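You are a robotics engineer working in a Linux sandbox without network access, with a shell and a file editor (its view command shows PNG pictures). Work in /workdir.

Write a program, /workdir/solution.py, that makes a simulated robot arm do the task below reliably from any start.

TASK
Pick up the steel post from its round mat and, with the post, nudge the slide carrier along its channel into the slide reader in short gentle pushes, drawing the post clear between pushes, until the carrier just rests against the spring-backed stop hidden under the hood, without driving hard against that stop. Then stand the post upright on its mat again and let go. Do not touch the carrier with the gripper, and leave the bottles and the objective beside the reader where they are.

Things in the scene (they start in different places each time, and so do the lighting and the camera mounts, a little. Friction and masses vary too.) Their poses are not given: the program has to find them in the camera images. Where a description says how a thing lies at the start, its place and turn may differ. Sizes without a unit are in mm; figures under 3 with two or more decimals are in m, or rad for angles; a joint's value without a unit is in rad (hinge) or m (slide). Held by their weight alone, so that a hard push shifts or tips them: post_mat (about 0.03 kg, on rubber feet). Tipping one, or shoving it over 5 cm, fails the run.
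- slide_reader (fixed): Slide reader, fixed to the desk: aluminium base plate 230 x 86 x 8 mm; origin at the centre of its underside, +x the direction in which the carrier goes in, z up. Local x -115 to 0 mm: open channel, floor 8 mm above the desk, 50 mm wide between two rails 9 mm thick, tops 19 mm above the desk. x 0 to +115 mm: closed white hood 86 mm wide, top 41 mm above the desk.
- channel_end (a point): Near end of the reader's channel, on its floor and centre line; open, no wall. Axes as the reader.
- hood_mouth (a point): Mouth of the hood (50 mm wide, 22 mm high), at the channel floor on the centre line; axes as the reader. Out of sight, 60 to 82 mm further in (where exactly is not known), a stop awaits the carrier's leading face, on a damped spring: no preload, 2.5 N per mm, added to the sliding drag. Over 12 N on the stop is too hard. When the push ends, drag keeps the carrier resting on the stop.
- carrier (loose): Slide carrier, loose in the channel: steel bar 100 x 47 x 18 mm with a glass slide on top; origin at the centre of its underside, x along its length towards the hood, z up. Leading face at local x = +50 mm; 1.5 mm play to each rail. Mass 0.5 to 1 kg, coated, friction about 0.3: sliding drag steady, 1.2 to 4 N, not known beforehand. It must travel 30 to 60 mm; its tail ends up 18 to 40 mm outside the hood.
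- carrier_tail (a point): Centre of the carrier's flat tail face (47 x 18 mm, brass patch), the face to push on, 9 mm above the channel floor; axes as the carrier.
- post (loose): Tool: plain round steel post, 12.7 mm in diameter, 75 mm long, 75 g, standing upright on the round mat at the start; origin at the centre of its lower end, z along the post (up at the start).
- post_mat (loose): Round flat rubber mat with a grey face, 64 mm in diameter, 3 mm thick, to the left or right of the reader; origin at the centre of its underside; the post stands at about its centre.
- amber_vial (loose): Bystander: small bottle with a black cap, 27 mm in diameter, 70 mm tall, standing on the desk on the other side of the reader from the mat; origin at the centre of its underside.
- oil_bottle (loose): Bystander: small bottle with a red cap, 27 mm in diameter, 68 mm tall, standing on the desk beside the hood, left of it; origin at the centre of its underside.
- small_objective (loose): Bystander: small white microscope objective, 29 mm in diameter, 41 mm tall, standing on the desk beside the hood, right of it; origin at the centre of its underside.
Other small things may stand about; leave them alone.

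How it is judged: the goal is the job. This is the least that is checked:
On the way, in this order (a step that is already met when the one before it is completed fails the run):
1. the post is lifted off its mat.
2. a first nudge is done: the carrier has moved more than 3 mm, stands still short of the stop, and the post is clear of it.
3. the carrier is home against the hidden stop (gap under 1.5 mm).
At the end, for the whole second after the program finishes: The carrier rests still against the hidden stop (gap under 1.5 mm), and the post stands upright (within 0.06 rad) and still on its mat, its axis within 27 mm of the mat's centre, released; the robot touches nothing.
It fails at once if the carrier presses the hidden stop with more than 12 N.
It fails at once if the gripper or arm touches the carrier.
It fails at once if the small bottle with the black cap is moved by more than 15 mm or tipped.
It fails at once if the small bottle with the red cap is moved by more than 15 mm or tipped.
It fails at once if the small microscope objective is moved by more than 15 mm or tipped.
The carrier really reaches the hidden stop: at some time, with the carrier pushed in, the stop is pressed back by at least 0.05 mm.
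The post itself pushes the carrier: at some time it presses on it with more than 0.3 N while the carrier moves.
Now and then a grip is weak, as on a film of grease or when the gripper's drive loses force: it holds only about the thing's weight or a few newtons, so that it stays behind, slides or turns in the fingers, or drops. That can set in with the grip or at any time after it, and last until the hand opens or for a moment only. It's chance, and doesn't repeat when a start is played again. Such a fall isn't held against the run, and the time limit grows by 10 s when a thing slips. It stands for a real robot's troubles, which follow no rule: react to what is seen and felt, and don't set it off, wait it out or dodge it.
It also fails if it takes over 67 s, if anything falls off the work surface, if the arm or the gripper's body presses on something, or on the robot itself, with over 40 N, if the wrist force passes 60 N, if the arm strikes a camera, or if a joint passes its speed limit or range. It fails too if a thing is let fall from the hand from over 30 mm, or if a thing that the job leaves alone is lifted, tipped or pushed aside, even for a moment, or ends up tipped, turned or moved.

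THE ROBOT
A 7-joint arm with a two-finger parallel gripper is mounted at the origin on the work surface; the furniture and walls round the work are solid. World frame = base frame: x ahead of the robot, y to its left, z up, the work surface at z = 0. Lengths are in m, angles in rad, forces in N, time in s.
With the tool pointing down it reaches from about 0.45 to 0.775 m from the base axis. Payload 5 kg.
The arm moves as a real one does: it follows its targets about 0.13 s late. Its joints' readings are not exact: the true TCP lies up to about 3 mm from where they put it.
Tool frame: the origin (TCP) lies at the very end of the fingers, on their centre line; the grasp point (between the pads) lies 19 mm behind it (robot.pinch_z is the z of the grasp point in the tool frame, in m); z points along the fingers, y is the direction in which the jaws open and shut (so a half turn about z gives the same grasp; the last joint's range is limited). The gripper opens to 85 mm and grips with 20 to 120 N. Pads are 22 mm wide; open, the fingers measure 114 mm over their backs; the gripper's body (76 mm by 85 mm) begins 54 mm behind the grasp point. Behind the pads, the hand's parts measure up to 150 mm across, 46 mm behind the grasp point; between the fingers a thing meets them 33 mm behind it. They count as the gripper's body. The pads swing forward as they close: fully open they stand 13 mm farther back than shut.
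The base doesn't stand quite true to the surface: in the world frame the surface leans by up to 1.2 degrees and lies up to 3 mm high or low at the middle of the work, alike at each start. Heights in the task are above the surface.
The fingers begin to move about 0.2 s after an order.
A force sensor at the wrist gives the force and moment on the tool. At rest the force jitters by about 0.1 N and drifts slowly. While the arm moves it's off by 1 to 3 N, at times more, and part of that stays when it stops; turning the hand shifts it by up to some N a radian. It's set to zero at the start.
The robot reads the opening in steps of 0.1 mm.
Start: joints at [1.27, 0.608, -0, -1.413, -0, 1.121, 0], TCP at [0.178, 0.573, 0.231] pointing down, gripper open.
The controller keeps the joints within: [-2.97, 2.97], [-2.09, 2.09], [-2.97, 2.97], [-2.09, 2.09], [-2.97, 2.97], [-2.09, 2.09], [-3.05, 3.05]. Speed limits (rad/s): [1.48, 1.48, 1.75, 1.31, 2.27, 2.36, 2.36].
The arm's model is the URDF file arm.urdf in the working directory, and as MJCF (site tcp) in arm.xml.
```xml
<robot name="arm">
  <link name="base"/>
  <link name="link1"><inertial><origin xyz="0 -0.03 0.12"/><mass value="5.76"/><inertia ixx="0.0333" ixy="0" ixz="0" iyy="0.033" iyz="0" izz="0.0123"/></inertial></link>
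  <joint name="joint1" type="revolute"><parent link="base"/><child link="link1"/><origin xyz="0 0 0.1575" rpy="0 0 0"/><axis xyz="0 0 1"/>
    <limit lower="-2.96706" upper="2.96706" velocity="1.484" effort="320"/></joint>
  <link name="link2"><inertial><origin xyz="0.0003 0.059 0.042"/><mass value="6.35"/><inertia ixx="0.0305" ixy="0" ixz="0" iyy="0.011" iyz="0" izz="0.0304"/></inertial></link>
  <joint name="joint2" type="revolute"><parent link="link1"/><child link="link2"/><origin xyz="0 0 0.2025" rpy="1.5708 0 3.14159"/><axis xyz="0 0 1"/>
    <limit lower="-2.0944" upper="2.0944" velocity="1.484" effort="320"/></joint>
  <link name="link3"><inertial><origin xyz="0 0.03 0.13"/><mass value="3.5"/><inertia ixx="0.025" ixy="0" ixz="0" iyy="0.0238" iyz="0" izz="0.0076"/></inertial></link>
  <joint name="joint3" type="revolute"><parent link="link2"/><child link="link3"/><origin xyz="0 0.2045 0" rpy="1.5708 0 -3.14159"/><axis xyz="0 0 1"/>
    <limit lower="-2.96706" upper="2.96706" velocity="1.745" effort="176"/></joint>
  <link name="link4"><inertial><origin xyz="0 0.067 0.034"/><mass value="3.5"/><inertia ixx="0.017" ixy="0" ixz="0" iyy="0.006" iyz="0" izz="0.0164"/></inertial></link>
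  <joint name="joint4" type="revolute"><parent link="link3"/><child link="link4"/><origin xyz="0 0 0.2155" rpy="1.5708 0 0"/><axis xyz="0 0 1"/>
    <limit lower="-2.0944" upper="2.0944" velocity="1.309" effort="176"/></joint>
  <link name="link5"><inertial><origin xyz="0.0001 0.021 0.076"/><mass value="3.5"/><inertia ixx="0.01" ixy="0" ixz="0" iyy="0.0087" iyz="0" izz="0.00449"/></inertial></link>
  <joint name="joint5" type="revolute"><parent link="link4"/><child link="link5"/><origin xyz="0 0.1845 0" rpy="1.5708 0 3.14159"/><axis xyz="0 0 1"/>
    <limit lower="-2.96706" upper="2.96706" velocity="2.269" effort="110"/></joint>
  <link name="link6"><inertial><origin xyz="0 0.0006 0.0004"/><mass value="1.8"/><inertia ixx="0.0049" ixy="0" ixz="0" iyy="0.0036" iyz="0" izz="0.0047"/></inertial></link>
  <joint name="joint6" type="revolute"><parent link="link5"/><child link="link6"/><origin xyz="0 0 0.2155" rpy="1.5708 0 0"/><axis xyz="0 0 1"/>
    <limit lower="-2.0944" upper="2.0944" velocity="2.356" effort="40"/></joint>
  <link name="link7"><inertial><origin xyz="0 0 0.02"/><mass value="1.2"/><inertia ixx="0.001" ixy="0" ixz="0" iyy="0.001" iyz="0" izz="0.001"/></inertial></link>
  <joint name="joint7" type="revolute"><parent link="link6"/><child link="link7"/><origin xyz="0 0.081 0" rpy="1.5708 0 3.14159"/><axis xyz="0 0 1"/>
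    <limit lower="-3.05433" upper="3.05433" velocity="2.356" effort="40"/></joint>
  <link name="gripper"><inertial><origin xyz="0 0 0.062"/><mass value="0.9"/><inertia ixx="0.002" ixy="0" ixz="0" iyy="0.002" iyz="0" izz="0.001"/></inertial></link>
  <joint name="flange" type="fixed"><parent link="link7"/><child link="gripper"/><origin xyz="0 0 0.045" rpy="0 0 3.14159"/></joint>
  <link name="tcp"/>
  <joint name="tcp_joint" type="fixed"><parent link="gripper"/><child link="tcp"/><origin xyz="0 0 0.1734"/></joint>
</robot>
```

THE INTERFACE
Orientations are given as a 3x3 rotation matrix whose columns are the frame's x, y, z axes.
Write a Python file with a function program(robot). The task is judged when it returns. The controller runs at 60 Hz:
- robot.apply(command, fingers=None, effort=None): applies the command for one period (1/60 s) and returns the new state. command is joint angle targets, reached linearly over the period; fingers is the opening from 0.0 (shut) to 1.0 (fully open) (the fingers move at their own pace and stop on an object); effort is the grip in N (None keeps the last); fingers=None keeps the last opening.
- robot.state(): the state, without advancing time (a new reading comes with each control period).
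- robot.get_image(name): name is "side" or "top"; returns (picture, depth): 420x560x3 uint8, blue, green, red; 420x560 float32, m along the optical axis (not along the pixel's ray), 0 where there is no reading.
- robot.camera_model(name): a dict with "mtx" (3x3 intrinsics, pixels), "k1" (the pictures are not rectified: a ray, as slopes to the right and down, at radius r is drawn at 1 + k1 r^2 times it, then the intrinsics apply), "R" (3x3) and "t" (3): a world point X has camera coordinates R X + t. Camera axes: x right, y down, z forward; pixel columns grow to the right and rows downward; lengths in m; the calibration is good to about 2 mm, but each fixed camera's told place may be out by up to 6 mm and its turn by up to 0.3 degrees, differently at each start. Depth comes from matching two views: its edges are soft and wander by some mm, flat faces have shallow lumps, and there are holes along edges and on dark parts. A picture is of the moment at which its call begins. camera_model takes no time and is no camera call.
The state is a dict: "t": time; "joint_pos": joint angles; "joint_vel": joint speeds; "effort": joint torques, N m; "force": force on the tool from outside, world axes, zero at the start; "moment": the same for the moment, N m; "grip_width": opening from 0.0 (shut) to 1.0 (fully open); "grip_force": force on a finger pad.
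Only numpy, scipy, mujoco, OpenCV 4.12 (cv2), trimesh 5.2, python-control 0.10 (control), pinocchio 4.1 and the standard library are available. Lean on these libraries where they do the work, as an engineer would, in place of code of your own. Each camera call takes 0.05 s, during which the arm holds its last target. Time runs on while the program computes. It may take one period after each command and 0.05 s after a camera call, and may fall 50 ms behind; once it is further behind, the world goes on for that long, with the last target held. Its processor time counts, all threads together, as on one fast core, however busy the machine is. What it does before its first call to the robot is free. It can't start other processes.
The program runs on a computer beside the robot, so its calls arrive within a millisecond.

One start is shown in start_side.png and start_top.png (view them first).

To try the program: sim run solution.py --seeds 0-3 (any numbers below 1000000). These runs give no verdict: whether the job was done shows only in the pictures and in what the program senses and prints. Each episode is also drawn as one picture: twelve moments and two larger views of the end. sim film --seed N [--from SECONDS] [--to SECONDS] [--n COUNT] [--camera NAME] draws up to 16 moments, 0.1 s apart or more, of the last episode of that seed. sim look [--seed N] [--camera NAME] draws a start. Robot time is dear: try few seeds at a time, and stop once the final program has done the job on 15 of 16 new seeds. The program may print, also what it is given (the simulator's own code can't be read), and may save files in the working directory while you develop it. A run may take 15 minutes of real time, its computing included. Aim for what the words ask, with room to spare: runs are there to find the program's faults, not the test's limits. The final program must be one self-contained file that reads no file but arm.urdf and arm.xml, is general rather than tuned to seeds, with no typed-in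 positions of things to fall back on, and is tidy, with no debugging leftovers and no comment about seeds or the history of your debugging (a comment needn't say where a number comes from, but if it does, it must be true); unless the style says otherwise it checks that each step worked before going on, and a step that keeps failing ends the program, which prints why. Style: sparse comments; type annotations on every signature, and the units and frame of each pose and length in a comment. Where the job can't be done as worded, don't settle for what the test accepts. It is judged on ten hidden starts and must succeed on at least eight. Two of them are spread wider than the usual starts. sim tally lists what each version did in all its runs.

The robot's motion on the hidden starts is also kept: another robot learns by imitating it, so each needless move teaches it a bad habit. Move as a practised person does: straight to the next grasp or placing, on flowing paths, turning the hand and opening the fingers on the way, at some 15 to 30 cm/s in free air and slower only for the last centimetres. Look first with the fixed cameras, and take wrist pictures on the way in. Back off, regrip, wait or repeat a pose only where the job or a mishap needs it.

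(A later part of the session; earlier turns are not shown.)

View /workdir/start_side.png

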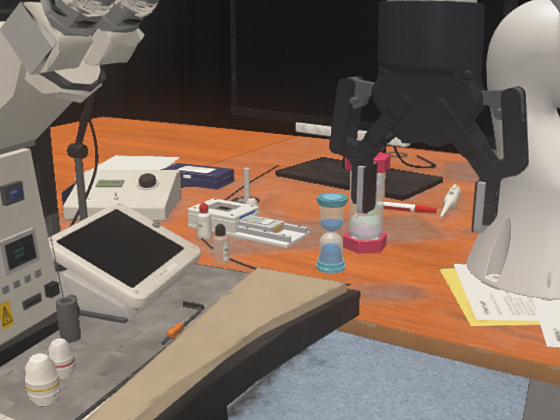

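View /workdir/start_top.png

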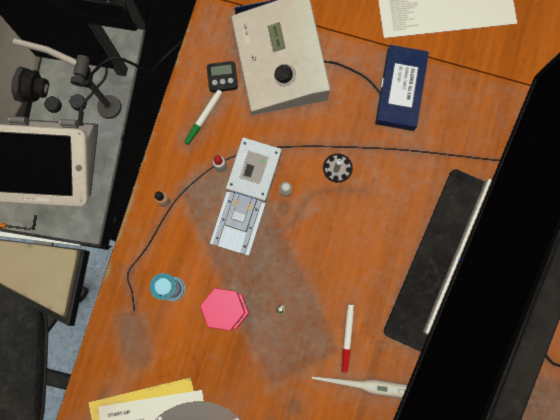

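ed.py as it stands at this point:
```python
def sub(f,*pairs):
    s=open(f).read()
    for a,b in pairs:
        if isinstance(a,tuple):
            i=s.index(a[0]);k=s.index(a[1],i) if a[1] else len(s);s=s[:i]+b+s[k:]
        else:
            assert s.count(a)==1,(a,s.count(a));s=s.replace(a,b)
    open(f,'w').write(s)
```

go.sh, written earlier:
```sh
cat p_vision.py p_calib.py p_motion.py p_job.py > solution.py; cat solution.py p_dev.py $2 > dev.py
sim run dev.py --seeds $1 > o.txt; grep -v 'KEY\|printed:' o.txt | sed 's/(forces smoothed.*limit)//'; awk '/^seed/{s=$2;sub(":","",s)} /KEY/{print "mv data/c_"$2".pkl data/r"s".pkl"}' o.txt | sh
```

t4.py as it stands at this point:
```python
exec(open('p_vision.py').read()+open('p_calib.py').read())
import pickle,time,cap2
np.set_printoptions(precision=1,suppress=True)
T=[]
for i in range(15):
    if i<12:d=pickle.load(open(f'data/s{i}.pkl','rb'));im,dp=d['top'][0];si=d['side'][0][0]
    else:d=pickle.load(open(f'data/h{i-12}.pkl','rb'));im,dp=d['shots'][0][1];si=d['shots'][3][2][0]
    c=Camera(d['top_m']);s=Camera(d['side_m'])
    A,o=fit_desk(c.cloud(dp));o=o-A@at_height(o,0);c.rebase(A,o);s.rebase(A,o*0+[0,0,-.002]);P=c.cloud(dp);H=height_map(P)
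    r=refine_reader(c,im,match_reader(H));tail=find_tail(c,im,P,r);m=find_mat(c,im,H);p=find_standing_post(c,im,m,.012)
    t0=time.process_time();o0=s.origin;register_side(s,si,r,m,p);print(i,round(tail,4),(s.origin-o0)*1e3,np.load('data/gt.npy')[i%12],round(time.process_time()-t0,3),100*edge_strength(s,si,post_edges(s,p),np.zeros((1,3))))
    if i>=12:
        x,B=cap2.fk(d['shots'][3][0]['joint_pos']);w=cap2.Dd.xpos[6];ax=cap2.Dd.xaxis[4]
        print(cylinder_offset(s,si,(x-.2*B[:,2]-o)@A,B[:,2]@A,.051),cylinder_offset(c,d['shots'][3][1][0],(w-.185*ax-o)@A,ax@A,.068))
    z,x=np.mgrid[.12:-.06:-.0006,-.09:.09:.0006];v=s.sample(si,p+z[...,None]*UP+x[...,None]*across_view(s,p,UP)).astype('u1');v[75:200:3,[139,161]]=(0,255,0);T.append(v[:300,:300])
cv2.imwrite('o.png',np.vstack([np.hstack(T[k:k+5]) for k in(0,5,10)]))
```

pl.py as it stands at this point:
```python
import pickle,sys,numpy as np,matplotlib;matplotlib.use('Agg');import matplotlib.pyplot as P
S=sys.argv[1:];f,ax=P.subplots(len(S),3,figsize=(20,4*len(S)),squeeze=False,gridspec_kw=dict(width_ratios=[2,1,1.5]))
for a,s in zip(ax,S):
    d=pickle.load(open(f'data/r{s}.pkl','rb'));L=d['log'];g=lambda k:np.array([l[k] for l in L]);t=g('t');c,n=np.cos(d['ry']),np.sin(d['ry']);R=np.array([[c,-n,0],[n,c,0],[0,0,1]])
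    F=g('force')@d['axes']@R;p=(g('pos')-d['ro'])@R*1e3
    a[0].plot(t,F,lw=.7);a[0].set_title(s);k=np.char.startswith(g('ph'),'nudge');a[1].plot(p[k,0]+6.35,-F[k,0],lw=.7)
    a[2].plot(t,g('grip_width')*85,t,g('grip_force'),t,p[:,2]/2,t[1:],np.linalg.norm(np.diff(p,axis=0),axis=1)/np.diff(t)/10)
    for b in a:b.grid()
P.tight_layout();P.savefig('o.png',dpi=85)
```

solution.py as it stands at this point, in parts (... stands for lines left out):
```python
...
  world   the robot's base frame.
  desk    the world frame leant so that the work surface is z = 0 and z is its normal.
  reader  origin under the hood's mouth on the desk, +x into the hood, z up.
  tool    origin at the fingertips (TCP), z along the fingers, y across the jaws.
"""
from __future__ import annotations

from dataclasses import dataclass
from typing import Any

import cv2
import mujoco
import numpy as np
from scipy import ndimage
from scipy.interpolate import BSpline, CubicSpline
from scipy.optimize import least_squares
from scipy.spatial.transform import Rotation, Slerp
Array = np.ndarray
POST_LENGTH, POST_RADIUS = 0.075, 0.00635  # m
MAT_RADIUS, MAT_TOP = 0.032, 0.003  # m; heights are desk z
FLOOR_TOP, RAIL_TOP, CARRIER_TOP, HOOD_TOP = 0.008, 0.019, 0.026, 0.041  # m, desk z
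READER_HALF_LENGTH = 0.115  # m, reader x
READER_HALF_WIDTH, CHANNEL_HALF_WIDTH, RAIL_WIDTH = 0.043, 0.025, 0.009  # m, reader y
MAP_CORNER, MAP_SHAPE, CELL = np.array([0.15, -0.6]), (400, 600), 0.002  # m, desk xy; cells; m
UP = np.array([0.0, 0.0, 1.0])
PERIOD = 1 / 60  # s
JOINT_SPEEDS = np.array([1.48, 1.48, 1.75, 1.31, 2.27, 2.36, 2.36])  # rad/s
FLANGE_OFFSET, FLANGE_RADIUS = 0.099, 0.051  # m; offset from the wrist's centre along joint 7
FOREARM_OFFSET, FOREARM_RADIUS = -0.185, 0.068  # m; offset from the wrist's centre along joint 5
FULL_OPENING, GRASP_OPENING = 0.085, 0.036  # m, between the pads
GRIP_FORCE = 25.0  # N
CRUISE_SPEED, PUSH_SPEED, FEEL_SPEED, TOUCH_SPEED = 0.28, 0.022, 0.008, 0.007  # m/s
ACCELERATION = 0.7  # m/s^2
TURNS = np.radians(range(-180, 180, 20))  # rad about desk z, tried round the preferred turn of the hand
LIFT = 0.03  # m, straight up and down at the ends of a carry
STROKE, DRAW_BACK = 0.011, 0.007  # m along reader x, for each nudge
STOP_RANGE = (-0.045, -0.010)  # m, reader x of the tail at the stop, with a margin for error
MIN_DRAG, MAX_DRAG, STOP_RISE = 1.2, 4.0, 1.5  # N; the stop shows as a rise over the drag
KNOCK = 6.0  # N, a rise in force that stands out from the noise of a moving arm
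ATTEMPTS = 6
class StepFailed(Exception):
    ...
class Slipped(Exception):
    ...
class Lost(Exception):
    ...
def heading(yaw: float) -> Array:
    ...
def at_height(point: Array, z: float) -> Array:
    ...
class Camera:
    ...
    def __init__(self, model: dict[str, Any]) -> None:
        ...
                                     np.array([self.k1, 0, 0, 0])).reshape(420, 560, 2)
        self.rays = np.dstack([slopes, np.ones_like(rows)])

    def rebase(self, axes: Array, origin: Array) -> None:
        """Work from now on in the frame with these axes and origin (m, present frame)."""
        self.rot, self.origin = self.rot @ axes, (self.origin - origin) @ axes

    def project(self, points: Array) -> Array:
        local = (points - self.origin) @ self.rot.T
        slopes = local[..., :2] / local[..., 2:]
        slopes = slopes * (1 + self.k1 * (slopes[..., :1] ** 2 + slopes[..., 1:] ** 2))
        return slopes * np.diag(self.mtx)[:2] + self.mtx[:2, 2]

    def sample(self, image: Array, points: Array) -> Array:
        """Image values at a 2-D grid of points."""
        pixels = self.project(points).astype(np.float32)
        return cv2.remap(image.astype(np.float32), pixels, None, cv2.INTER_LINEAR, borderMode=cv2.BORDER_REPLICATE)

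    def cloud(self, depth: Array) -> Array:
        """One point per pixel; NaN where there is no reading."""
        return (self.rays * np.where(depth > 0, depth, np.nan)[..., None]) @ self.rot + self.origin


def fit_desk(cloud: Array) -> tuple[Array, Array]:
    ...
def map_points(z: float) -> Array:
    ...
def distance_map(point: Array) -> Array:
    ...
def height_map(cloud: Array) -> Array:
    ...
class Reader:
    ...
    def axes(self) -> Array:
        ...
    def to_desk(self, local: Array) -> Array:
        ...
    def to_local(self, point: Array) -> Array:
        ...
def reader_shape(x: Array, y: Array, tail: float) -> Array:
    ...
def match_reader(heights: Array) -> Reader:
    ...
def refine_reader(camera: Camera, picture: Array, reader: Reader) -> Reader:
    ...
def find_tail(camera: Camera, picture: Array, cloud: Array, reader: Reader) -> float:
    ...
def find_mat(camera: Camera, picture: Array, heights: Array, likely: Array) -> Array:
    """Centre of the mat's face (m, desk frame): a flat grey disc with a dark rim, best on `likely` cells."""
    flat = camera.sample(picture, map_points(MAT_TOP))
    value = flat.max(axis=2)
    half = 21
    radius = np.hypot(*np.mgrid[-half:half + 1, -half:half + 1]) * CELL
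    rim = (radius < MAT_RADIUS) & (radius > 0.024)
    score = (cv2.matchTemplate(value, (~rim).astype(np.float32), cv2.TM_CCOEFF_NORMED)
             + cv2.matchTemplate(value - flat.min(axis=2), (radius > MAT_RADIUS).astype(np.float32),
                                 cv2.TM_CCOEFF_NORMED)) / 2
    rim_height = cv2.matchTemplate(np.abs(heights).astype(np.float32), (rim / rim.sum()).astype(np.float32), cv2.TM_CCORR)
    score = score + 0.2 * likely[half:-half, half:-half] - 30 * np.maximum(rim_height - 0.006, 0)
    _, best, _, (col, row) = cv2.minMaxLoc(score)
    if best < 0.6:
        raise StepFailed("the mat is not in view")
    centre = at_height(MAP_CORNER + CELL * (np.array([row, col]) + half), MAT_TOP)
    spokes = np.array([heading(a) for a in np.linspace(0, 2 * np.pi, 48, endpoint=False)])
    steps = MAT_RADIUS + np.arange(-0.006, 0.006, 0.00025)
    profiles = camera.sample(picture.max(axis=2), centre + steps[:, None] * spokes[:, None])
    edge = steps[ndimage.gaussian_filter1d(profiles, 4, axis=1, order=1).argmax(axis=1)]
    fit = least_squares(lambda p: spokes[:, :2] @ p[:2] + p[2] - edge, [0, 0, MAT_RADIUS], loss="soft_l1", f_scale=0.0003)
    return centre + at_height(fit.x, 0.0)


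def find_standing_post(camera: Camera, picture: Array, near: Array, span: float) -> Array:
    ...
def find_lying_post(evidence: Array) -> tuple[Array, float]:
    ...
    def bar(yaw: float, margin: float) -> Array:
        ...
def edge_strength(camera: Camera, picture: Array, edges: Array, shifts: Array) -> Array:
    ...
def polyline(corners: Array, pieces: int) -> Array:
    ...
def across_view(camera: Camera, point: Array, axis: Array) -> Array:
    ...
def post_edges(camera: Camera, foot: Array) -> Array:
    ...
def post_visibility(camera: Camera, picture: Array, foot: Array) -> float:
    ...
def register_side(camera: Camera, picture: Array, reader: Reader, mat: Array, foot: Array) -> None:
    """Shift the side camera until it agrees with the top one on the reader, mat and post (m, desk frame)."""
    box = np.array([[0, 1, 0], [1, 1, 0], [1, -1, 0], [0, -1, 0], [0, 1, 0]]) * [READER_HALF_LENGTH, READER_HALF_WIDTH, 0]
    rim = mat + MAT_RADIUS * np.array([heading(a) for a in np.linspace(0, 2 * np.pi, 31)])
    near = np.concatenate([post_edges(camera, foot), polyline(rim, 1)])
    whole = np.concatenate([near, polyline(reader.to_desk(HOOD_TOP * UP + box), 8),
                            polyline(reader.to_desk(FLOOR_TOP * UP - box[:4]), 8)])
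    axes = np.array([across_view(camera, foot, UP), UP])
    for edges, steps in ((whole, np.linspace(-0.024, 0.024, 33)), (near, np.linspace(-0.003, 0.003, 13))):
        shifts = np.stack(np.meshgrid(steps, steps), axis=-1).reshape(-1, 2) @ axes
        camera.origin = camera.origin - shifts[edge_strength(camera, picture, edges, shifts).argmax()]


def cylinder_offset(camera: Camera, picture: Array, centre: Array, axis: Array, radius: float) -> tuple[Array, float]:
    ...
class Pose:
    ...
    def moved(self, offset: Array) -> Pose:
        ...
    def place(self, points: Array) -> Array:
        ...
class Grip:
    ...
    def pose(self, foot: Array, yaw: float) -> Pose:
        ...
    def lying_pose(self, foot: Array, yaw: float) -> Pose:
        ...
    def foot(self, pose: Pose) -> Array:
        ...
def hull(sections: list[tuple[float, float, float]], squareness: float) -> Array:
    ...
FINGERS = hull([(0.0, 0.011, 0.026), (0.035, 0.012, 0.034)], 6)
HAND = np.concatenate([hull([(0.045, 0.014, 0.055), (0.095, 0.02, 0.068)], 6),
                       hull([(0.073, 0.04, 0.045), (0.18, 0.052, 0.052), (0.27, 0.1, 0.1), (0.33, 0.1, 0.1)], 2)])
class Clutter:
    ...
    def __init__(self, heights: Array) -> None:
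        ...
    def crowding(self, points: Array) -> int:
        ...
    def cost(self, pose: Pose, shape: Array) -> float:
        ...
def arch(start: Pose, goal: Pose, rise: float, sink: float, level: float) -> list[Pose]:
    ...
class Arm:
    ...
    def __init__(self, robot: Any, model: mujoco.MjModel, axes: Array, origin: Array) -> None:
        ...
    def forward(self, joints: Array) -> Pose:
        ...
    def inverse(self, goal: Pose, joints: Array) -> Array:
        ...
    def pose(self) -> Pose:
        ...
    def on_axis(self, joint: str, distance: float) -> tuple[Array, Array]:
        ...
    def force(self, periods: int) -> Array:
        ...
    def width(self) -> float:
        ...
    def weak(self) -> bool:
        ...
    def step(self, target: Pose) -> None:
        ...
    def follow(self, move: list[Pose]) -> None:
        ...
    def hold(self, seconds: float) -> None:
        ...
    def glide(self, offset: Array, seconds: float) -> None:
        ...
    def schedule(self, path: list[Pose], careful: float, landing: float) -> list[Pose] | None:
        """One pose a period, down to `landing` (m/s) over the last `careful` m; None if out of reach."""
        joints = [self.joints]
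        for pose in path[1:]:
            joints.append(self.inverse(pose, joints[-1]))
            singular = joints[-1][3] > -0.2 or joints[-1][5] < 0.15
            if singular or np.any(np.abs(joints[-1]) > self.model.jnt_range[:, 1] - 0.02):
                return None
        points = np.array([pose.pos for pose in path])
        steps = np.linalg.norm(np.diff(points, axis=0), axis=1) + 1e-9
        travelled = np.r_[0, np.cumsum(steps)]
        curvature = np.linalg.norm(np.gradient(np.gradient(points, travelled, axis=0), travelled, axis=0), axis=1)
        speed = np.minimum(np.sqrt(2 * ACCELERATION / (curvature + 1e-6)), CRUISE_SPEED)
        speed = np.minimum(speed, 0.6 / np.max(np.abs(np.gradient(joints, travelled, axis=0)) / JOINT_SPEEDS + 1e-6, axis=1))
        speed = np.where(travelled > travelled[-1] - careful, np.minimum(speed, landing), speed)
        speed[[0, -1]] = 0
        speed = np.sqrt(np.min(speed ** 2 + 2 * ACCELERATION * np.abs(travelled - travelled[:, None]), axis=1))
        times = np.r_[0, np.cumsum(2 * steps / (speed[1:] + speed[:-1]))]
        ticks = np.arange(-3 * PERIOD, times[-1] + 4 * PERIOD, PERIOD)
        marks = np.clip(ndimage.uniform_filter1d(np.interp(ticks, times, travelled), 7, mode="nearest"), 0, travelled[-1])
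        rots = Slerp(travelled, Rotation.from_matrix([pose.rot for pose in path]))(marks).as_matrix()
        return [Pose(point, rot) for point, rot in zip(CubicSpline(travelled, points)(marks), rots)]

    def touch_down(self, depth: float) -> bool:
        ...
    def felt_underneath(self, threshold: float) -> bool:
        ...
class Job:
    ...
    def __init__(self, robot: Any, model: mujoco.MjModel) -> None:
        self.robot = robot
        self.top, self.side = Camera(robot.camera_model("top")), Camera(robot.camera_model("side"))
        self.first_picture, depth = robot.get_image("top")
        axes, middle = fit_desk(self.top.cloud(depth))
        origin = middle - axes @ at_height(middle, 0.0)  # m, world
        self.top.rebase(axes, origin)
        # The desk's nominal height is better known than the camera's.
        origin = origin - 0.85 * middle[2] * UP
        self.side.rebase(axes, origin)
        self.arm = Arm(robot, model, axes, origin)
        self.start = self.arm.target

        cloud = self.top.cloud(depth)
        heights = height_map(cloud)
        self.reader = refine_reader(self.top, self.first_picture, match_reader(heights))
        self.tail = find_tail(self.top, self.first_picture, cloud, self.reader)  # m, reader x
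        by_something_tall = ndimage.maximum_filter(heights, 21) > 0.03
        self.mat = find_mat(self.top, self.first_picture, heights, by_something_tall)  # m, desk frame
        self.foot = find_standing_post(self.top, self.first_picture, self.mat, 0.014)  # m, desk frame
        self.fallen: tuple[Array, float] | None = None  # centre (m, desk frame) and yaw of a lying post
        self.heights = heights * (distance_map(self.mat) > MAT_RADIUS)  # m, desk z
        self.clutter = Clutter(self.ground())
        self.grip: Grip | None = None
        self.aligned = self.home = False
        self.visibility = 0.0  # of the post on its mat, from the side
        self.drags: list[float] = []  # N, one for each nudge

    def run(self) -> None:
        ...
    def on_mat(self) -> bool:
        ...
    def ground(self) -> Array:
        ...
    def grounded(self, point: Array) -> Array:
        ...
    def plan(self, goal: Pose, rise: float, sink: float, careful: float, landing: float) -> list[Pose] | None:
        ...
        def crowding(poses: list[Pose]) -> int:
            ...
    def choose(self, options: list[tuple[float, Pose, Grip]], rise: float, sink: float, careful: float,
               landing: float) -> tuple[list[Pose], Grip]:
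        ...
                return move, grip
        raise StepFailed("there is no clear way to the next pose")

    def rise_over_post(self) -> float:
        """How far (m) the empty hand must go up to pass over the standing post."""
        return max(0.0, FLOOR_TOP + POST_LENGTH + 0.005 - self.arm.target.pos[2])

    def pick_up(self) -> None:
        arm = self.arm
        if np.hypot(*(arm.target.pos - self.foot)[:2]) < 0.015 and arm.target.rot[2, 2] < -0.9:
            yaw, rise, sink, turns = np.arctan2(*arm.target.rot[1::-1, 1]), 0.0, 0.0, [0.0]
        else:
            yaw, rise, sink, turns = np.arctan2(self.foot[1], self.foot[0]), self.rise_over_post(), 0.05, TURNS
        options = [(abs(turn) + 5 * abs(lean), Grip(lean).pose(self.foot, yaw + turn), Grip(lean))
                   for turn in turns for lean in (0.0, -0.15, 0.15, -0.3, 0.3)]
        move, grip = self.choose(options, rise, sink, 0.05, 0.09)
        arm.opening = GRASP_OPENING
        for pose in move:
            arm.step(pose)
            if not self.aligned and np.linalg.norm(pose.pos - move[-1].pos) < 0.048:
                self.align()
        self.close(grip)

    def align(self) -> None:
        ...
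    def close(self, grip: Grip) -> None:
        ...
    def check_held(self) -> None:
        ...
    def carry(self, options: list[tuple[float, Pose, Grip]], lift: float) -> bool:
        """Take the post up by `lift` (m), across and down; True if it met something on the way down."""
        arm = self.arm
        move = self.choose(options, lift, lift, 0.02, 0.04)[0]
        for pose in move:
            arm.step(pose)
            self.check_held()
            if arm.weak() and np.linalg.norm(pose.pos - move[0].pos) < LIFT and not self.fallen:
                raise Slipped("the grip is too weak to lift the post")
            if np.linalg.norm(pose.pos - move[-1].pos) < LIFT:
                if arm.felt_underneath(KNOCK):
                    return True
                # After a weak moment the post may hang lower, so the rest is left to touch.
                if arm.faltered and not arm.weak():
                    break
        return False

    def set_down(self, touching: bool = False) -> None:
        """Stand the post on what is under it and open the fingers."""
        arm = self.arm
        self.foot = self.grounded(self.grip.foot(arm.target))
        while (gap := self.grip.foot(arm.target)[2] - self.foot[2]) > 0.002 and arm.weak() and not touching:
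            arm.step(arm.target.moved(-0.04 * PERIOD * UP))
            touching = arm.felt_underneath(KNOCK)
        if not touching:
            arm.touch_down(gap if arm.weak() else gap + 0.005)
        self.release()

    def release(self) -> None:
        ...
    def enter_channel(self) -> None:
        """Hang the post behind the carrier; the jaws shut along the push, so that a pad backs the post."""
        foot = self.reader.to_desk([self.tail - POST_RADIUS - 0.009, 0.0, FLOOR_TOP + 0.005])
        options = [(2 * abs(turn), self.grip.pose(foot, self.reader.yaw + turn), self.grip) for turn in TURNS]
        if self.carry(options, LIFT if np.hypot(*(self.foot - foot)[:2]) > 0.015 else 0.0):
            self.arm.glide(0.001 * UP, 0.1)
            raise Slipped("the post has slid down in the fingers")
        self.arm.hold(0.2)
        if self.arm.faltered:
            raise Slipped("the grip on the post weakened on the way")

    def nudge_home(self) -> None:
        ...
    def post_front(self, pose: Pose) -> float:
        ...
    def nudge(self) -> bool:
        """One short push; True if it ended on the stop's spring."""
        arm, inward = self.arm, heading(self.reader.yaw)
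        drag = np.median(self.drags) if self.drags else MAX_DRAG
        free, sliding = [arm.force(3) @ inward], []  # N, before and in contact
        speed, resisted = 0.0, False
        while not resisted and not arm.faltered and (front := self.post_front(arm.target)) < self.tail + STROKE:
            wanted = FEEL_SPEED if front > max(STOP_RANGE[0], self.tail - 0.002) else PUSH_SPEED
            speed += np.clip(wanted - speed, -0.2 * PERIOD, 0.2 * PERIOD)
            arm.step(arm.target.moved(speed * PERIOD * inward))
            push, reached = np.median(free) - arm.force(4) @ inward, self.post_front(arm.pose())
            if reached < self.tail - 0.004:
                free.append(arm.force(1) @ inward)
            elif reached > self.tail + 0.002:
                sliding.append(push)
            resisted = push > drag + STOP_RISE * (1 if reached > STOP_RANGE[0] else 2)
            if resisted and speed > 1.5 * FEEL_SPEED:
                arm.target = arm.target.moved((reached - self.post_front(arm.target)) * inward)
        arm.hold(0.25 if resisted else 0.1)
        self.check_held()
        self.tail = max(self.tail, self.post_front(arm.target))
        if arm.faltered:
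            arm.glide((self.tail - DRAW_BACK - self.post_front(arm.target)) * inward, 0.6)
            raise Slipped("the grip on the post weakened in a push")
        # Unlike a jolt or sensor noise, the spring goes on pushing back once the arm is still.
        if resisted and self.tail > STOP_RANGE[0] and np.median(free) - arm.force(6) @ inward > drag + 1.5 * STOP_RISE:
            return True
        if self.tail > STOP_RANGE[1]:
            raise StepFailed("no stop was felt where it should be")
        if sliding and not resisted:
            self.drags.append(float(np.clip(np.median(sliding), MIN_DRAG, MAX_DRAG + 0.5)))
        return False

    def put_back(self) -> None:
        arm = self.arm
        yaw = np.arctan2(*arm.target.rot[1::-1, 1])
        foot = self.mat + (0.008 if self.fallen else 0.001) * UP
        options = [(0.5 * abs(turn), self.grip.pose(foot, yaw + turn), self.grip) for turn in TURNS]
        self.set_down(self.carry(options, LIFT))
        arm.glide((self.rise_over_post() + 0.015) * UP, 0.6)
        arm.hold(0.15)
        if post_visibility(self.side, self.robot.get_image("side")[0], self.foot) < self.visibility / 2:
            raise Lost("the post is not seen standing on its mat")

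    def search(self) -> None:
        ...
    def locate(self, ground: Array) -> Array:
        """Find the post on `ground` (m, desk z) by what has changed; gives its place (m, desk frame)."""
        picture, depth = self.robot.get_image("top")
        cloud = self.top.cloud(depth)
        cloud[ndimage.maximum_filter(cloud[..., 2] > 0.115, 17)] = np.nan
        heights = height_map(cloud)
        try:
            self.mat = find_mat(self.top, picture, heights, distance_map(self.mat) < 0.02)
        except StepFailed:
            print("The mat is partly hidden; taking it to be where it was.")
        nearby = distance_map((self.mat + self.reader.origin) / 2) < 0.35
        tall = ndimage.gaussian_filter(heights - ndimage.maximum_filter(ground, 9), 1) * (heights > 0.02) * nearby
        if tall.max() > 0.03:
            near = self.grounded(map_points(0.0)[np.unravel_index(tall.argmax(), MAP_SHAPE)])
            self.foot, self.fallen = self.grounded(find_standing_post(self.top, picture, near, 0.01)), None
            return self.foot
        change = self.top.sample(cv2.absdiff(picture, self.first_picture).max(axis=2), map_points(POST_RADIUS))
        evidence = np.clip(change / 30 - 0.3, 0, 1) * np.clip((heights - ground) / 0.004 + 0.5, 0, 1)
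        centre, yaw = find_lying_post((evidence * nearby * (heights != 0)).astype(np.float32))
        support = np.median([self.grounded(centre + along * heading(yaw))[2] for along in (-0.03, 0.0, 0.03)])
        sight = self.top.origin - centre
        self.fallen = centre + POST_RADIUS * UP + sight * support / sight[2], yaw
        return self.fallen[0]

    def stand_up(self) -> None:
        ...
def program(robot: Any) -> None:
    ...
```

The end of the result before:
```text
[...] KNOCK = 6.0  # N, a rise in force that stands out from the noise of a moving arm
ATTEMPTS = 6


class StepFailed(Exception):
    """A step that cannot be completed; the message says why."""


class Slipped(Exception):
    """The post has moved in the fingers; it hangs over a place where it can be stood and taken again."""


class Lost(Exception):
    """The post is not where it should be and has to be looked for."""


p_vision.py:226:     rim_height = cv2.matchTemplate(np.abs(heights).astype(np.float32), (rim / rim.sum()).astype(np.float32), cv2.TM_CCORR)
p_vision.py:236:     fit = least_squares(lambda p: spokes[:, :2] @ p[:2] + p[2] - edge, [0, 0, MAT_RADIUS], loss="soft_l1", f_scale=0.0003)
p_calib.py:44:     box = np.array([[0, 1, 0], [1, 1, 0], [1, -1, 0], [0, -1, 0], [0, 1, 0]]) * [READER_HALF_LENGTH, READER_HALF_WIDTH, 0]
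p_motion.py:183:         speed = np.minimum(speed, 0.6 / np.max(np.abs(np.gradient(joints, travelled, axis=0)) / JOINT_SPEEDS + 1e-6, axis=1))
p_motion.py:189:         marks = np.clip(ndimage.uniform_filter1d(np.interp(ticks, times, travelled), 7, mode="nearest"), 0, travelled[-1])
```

```bash
cd /workdir; python3 - <<'E'
from ed import sub
sub('p_job.py',
('''                if arm.felt_underneath(KNOCK):
                    return True''','''                if arm.felt_underneath(KNOCK):
                    arm.glide(0.002 * UP, 0.25)
                    return True'''),
('''            self.arm.glide(0.001 * UP, 0.1)
''',''),
('def set_down(self, touching: bool = False)','def set_down(self)'),
('''        while (gap :=''','''        touching = False
        # A weak grip lets the post slide instead of pressing, so it cannot land hard, nor be felt landing.
        while (gap :='''),
('        self.set_down(self.carry(options, LIFT))\n','        self.carry(options, LIFT)\n        self.set_down()\n'),
(('        try:\n            self.mat = find_mat','        if tall.max()'),'''        with suppress(StepFailed):  # the post may hide the mat
            mat = find_mat(self.top, picture, heights, distance_map(self.mat) < 0.02)
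            if np.linalg.norm(mat - self.mat) < 0.05:
                self.mat = mat
        nearby = distance_map((self.mat + self.reader.origin) / 2) < 0.35
        change = self.top.sample(cv2.absdiff(picture, self.first_picture).max(axis=2), map_points(POST_RADIUS))
        possible = nearby & (ndimage.maximum_filter(change, 11) > 30) | (distance_map(self.mat) < MAT_RADIUS)
        tall = ndimage.gaussian_filter(heights - ndimage.maximum_filter(ground, 9), 1) * (heights > 0.02) * possible
'''),
('''            return self.foot
        change = self.top.sample(cv2.absdiff(picture, self.first_picture).max(axis=2), map_points(POST_RADIUS))
''','''            return self.foot
'''),
('''        if resisted and self.tail > STOP_RANGE[0] and np.median(free) - arm.force(6) @ inward > drag + 1.5 * STOP_RISE:
''','''        push = np.median(free) - arm.force(6) @ inward
        if resisted and self.tail > STOP_RANGE[0] and push > drag + 1.5 * STOP_RISE:
            print(f"Stop felt with the tail {-1000 * self.tail:.0f} mm out: {push:.1f} N, of which drag {drag:.1f} N.")
'''),
('''    def pick_up(self) -> None:
''','''    def pick_up(self) -> None:
        """Take the standing post from above; a hand that is already round it only shuts again."""
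'''),
("# The desk's nominal height is better known than the camera's.","# For the arm, the desk's nominal height (world z = 0) is surer than the camera's reading of it."))
sub('p_vision.py',('from dataclasses','from contextlib import suppress\nfrom dataclasses'),
('(rim / rim.sum()).astype(np.float32), cv2.TM_CCORR)','np.float32(rim / rim.sum()), cv2.TM_CCORR)'),
('[0, 0, MAT_RADIUS], loss=','[0, 0, MAT_RADIUS],\n                        loss='),
('''    def project(self, points: Array) -> Array:
''','''    def project(self, points: Array) -> Array:
        """Pixels (column, row) of points (m, desk frame)."""
'''),('grid of points."""','grid of points (m, desk frame)."""'),('"""One point per pixel;','"""One point (m, present frame) per pixel;'),
('''best on `likely` cells."""''','''favouring `likely` cells."""'''))
sub('p_calib.py',('[0, 1, 0]]) * [READER','[0, 1, 0]])\n    box = box * [READER'))
sub('p_motion.py',('''        speed = np.minimum(speed, 0.6 / np.max(np.abs(np.gradient(joints, travelled, axis=0)) / JOINT_SPEEDS + 1e-6, axis=1))
''','''        joint_rates = np.abs(np.gradient(joints, travelled, axis=0)) + 1e-6  # rad/m
        speed = np.minimum(speed, 0.6 * np.min(JOINT_SPEEDS / joint_rates, axis=1))
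'''),('''        marks = np.clip(ndimage.uniform_filter1d(np.interp(ticks, times, travelled), 7, mode="nearest"), 0, travelled[-1])
''','''        marks = ndimage.uniform_filter1d(np.interp(ticks, times, travelled), 7, mode="nearest").clip(0, travelled[-1])
'''))
E
cat p_vision.py p_calib.py p_motion.py p_job.py > solution.py
python3 - <<'E'
from solution import *
import pickle
for s in(2,3):
    d=pickle.load(open(f'data/r{s}.pkl','rb'));c=Camera.__new__(Camera);vars(c).update(d['top']);im,dp=[p[2] for p in d['pics'] if p[0]=='top'][-1]
    print('tail seen after homing',s,find_tail(c,im,c.cloud(dp),Reader(d['ro'],d['ry'])))
E
cat inj.py > inj2.py; cat >> inj2.py <<'E'
MIN_DRAG=4.0
_ch=Job.choose
def ch(s,o,*a):
    if not s.aligned: o=[x for x in o if x[2].lean==-.15]
    return _ch(s,o,*a)
Job.choose=ch
E
sh go.sh 1,15,24 inj2.py; python3 pl.py 1 15 24
```

View /workdir/o.png

```text
tail seen after homing 2 -0.025499999999999926
tail seen after homing 3 -0.048999999999999946
seed 1: ran (35.83 s, 0.17 s of it while the program computed)
  peaks : {'wrist_N': 13.08, 'joint_speed': 0.6}
    reader [ 0.5119 -0.083   0.    ] 0.55 tail -0.0745 foot [ 0.6209 -0.3212  0.003 ]
    align [ 0.0008 -0.0057  0.0001]
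    close 5.5 0.0119 -0.15 [ 0.8882 -0.4594  0.    ]
    inject weak enter_channel
    7.5 s: the grip on the post weakened on the way; taking it again.
    close 14.0 0.0119 0.0 [ 0.8518  0.5239 -0.    ]
    inject weak nudge
    18.8 s: the grip on the post weakened in a push; taking it again.
    close 20.7 0.0119 0.0 [0.8518 0.5239 0.    ]
    Stop felt with the tail 28 mm out: 7.1 N, of which drag 4.0 N.
    home 25.9 -0.0285 [4. 4. 4.]
    inject weak put_back
    26.0 s: the grip is too weak to lift the post; taking it again.
    close 27.6 0.0119 0.0 [ 0.8518  0.5239 -0.    ]
    inject weak put_back
    vis 0.58 0.59
    DONE
seed 15: ran (16.38 s, 0.53 s of it while the program computed)
  peaks : {'wrist_N': 7.11, 'joint_speed': 0.6}
    reader [ 0.5433 -0.2057  0.    ] -0.79 tail -0.075 foot [ 0.4973 -0.3863  0.003 ]
    align [-0.0026 -0.0036  0.0001]
    close 5.7 0.0119 -0.15 [ 0.7897 -0.6134  0.    ]
    inject drop enter_channel
    6.6 s: the post slipped out of the fingers; looking for it.
    locate (array([ 0.4686, -0.3257,  0.0063]), np.float64(-1.0741110714551423)) [ 0.4973 -0.3863  0.003 ] [ 0.4978 -0.3818  0.003 ]
    locate (array([ 0.4687, -0.3266,  0.0063]), np.float64(-1.0873385603416081)) [ 0.4973 -0.3863  0.003 ] [ 0.4978 -0.3817  0.003 ]
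    close 14.9 0.011 1.0471975511965976 [0.8854 0.4648 0.    ]
    STOPPED there is no clear way to the next pose
seed 24: ran (35.43 s, 0.38 s of it while the program computed)
  peaks : {'wrist_N': 8.12, 'joint_speed': 0.61}
    reader [ 0.5208 -0.2007  0.    ] -0.4 tail -0.0785 foot [0.4355 0.0166 0.003 ]
    align [ 0.0011 -0.0055  0.0001]
    close 4.2 0.0119 -0.15 [ 0.9993  0.038  -0.    ]
    inject drop enter_channel
    5.1 s: the post slipped out of the fingers; looking for it.
    locate (array([ 0.4651, -0.0331,  0.0063]), np.float64(-1.0077776853939766)) [0.4355 0.0166 0.003 ] [0.4395 0.0145 0.003 ]
    locate (array([ 0.465 , -0.033 ,  0.0063]), np.float64(-1.0065668760424187)) [0.4355 0.0166 0.003 ] [0.4395 0.0145 0.003 ]
    close 12.0 0.011 -1.0471975511965976 [0.845  0.5348 0.    ]
    vis 0.35 0.35
    close 18.7 0.0119 0.0 [0.9995 0.0329 0.    ]
    Stop felt with the tail 24 mm out: 7.3 N, of which drag 4.0 N.
    home 30.5 -0.0237 [4. 4. 4. 4.]
    vis 0.35 0.36
    DONE
seed 1 drawn, picture: /workdir/pics/film_55_1.png
seed 15 drawn, picture: /workdir/pics/film_55_15.png
seed 24 drawn, picture: /workdir/pics/film_55_24.png
3 run
```

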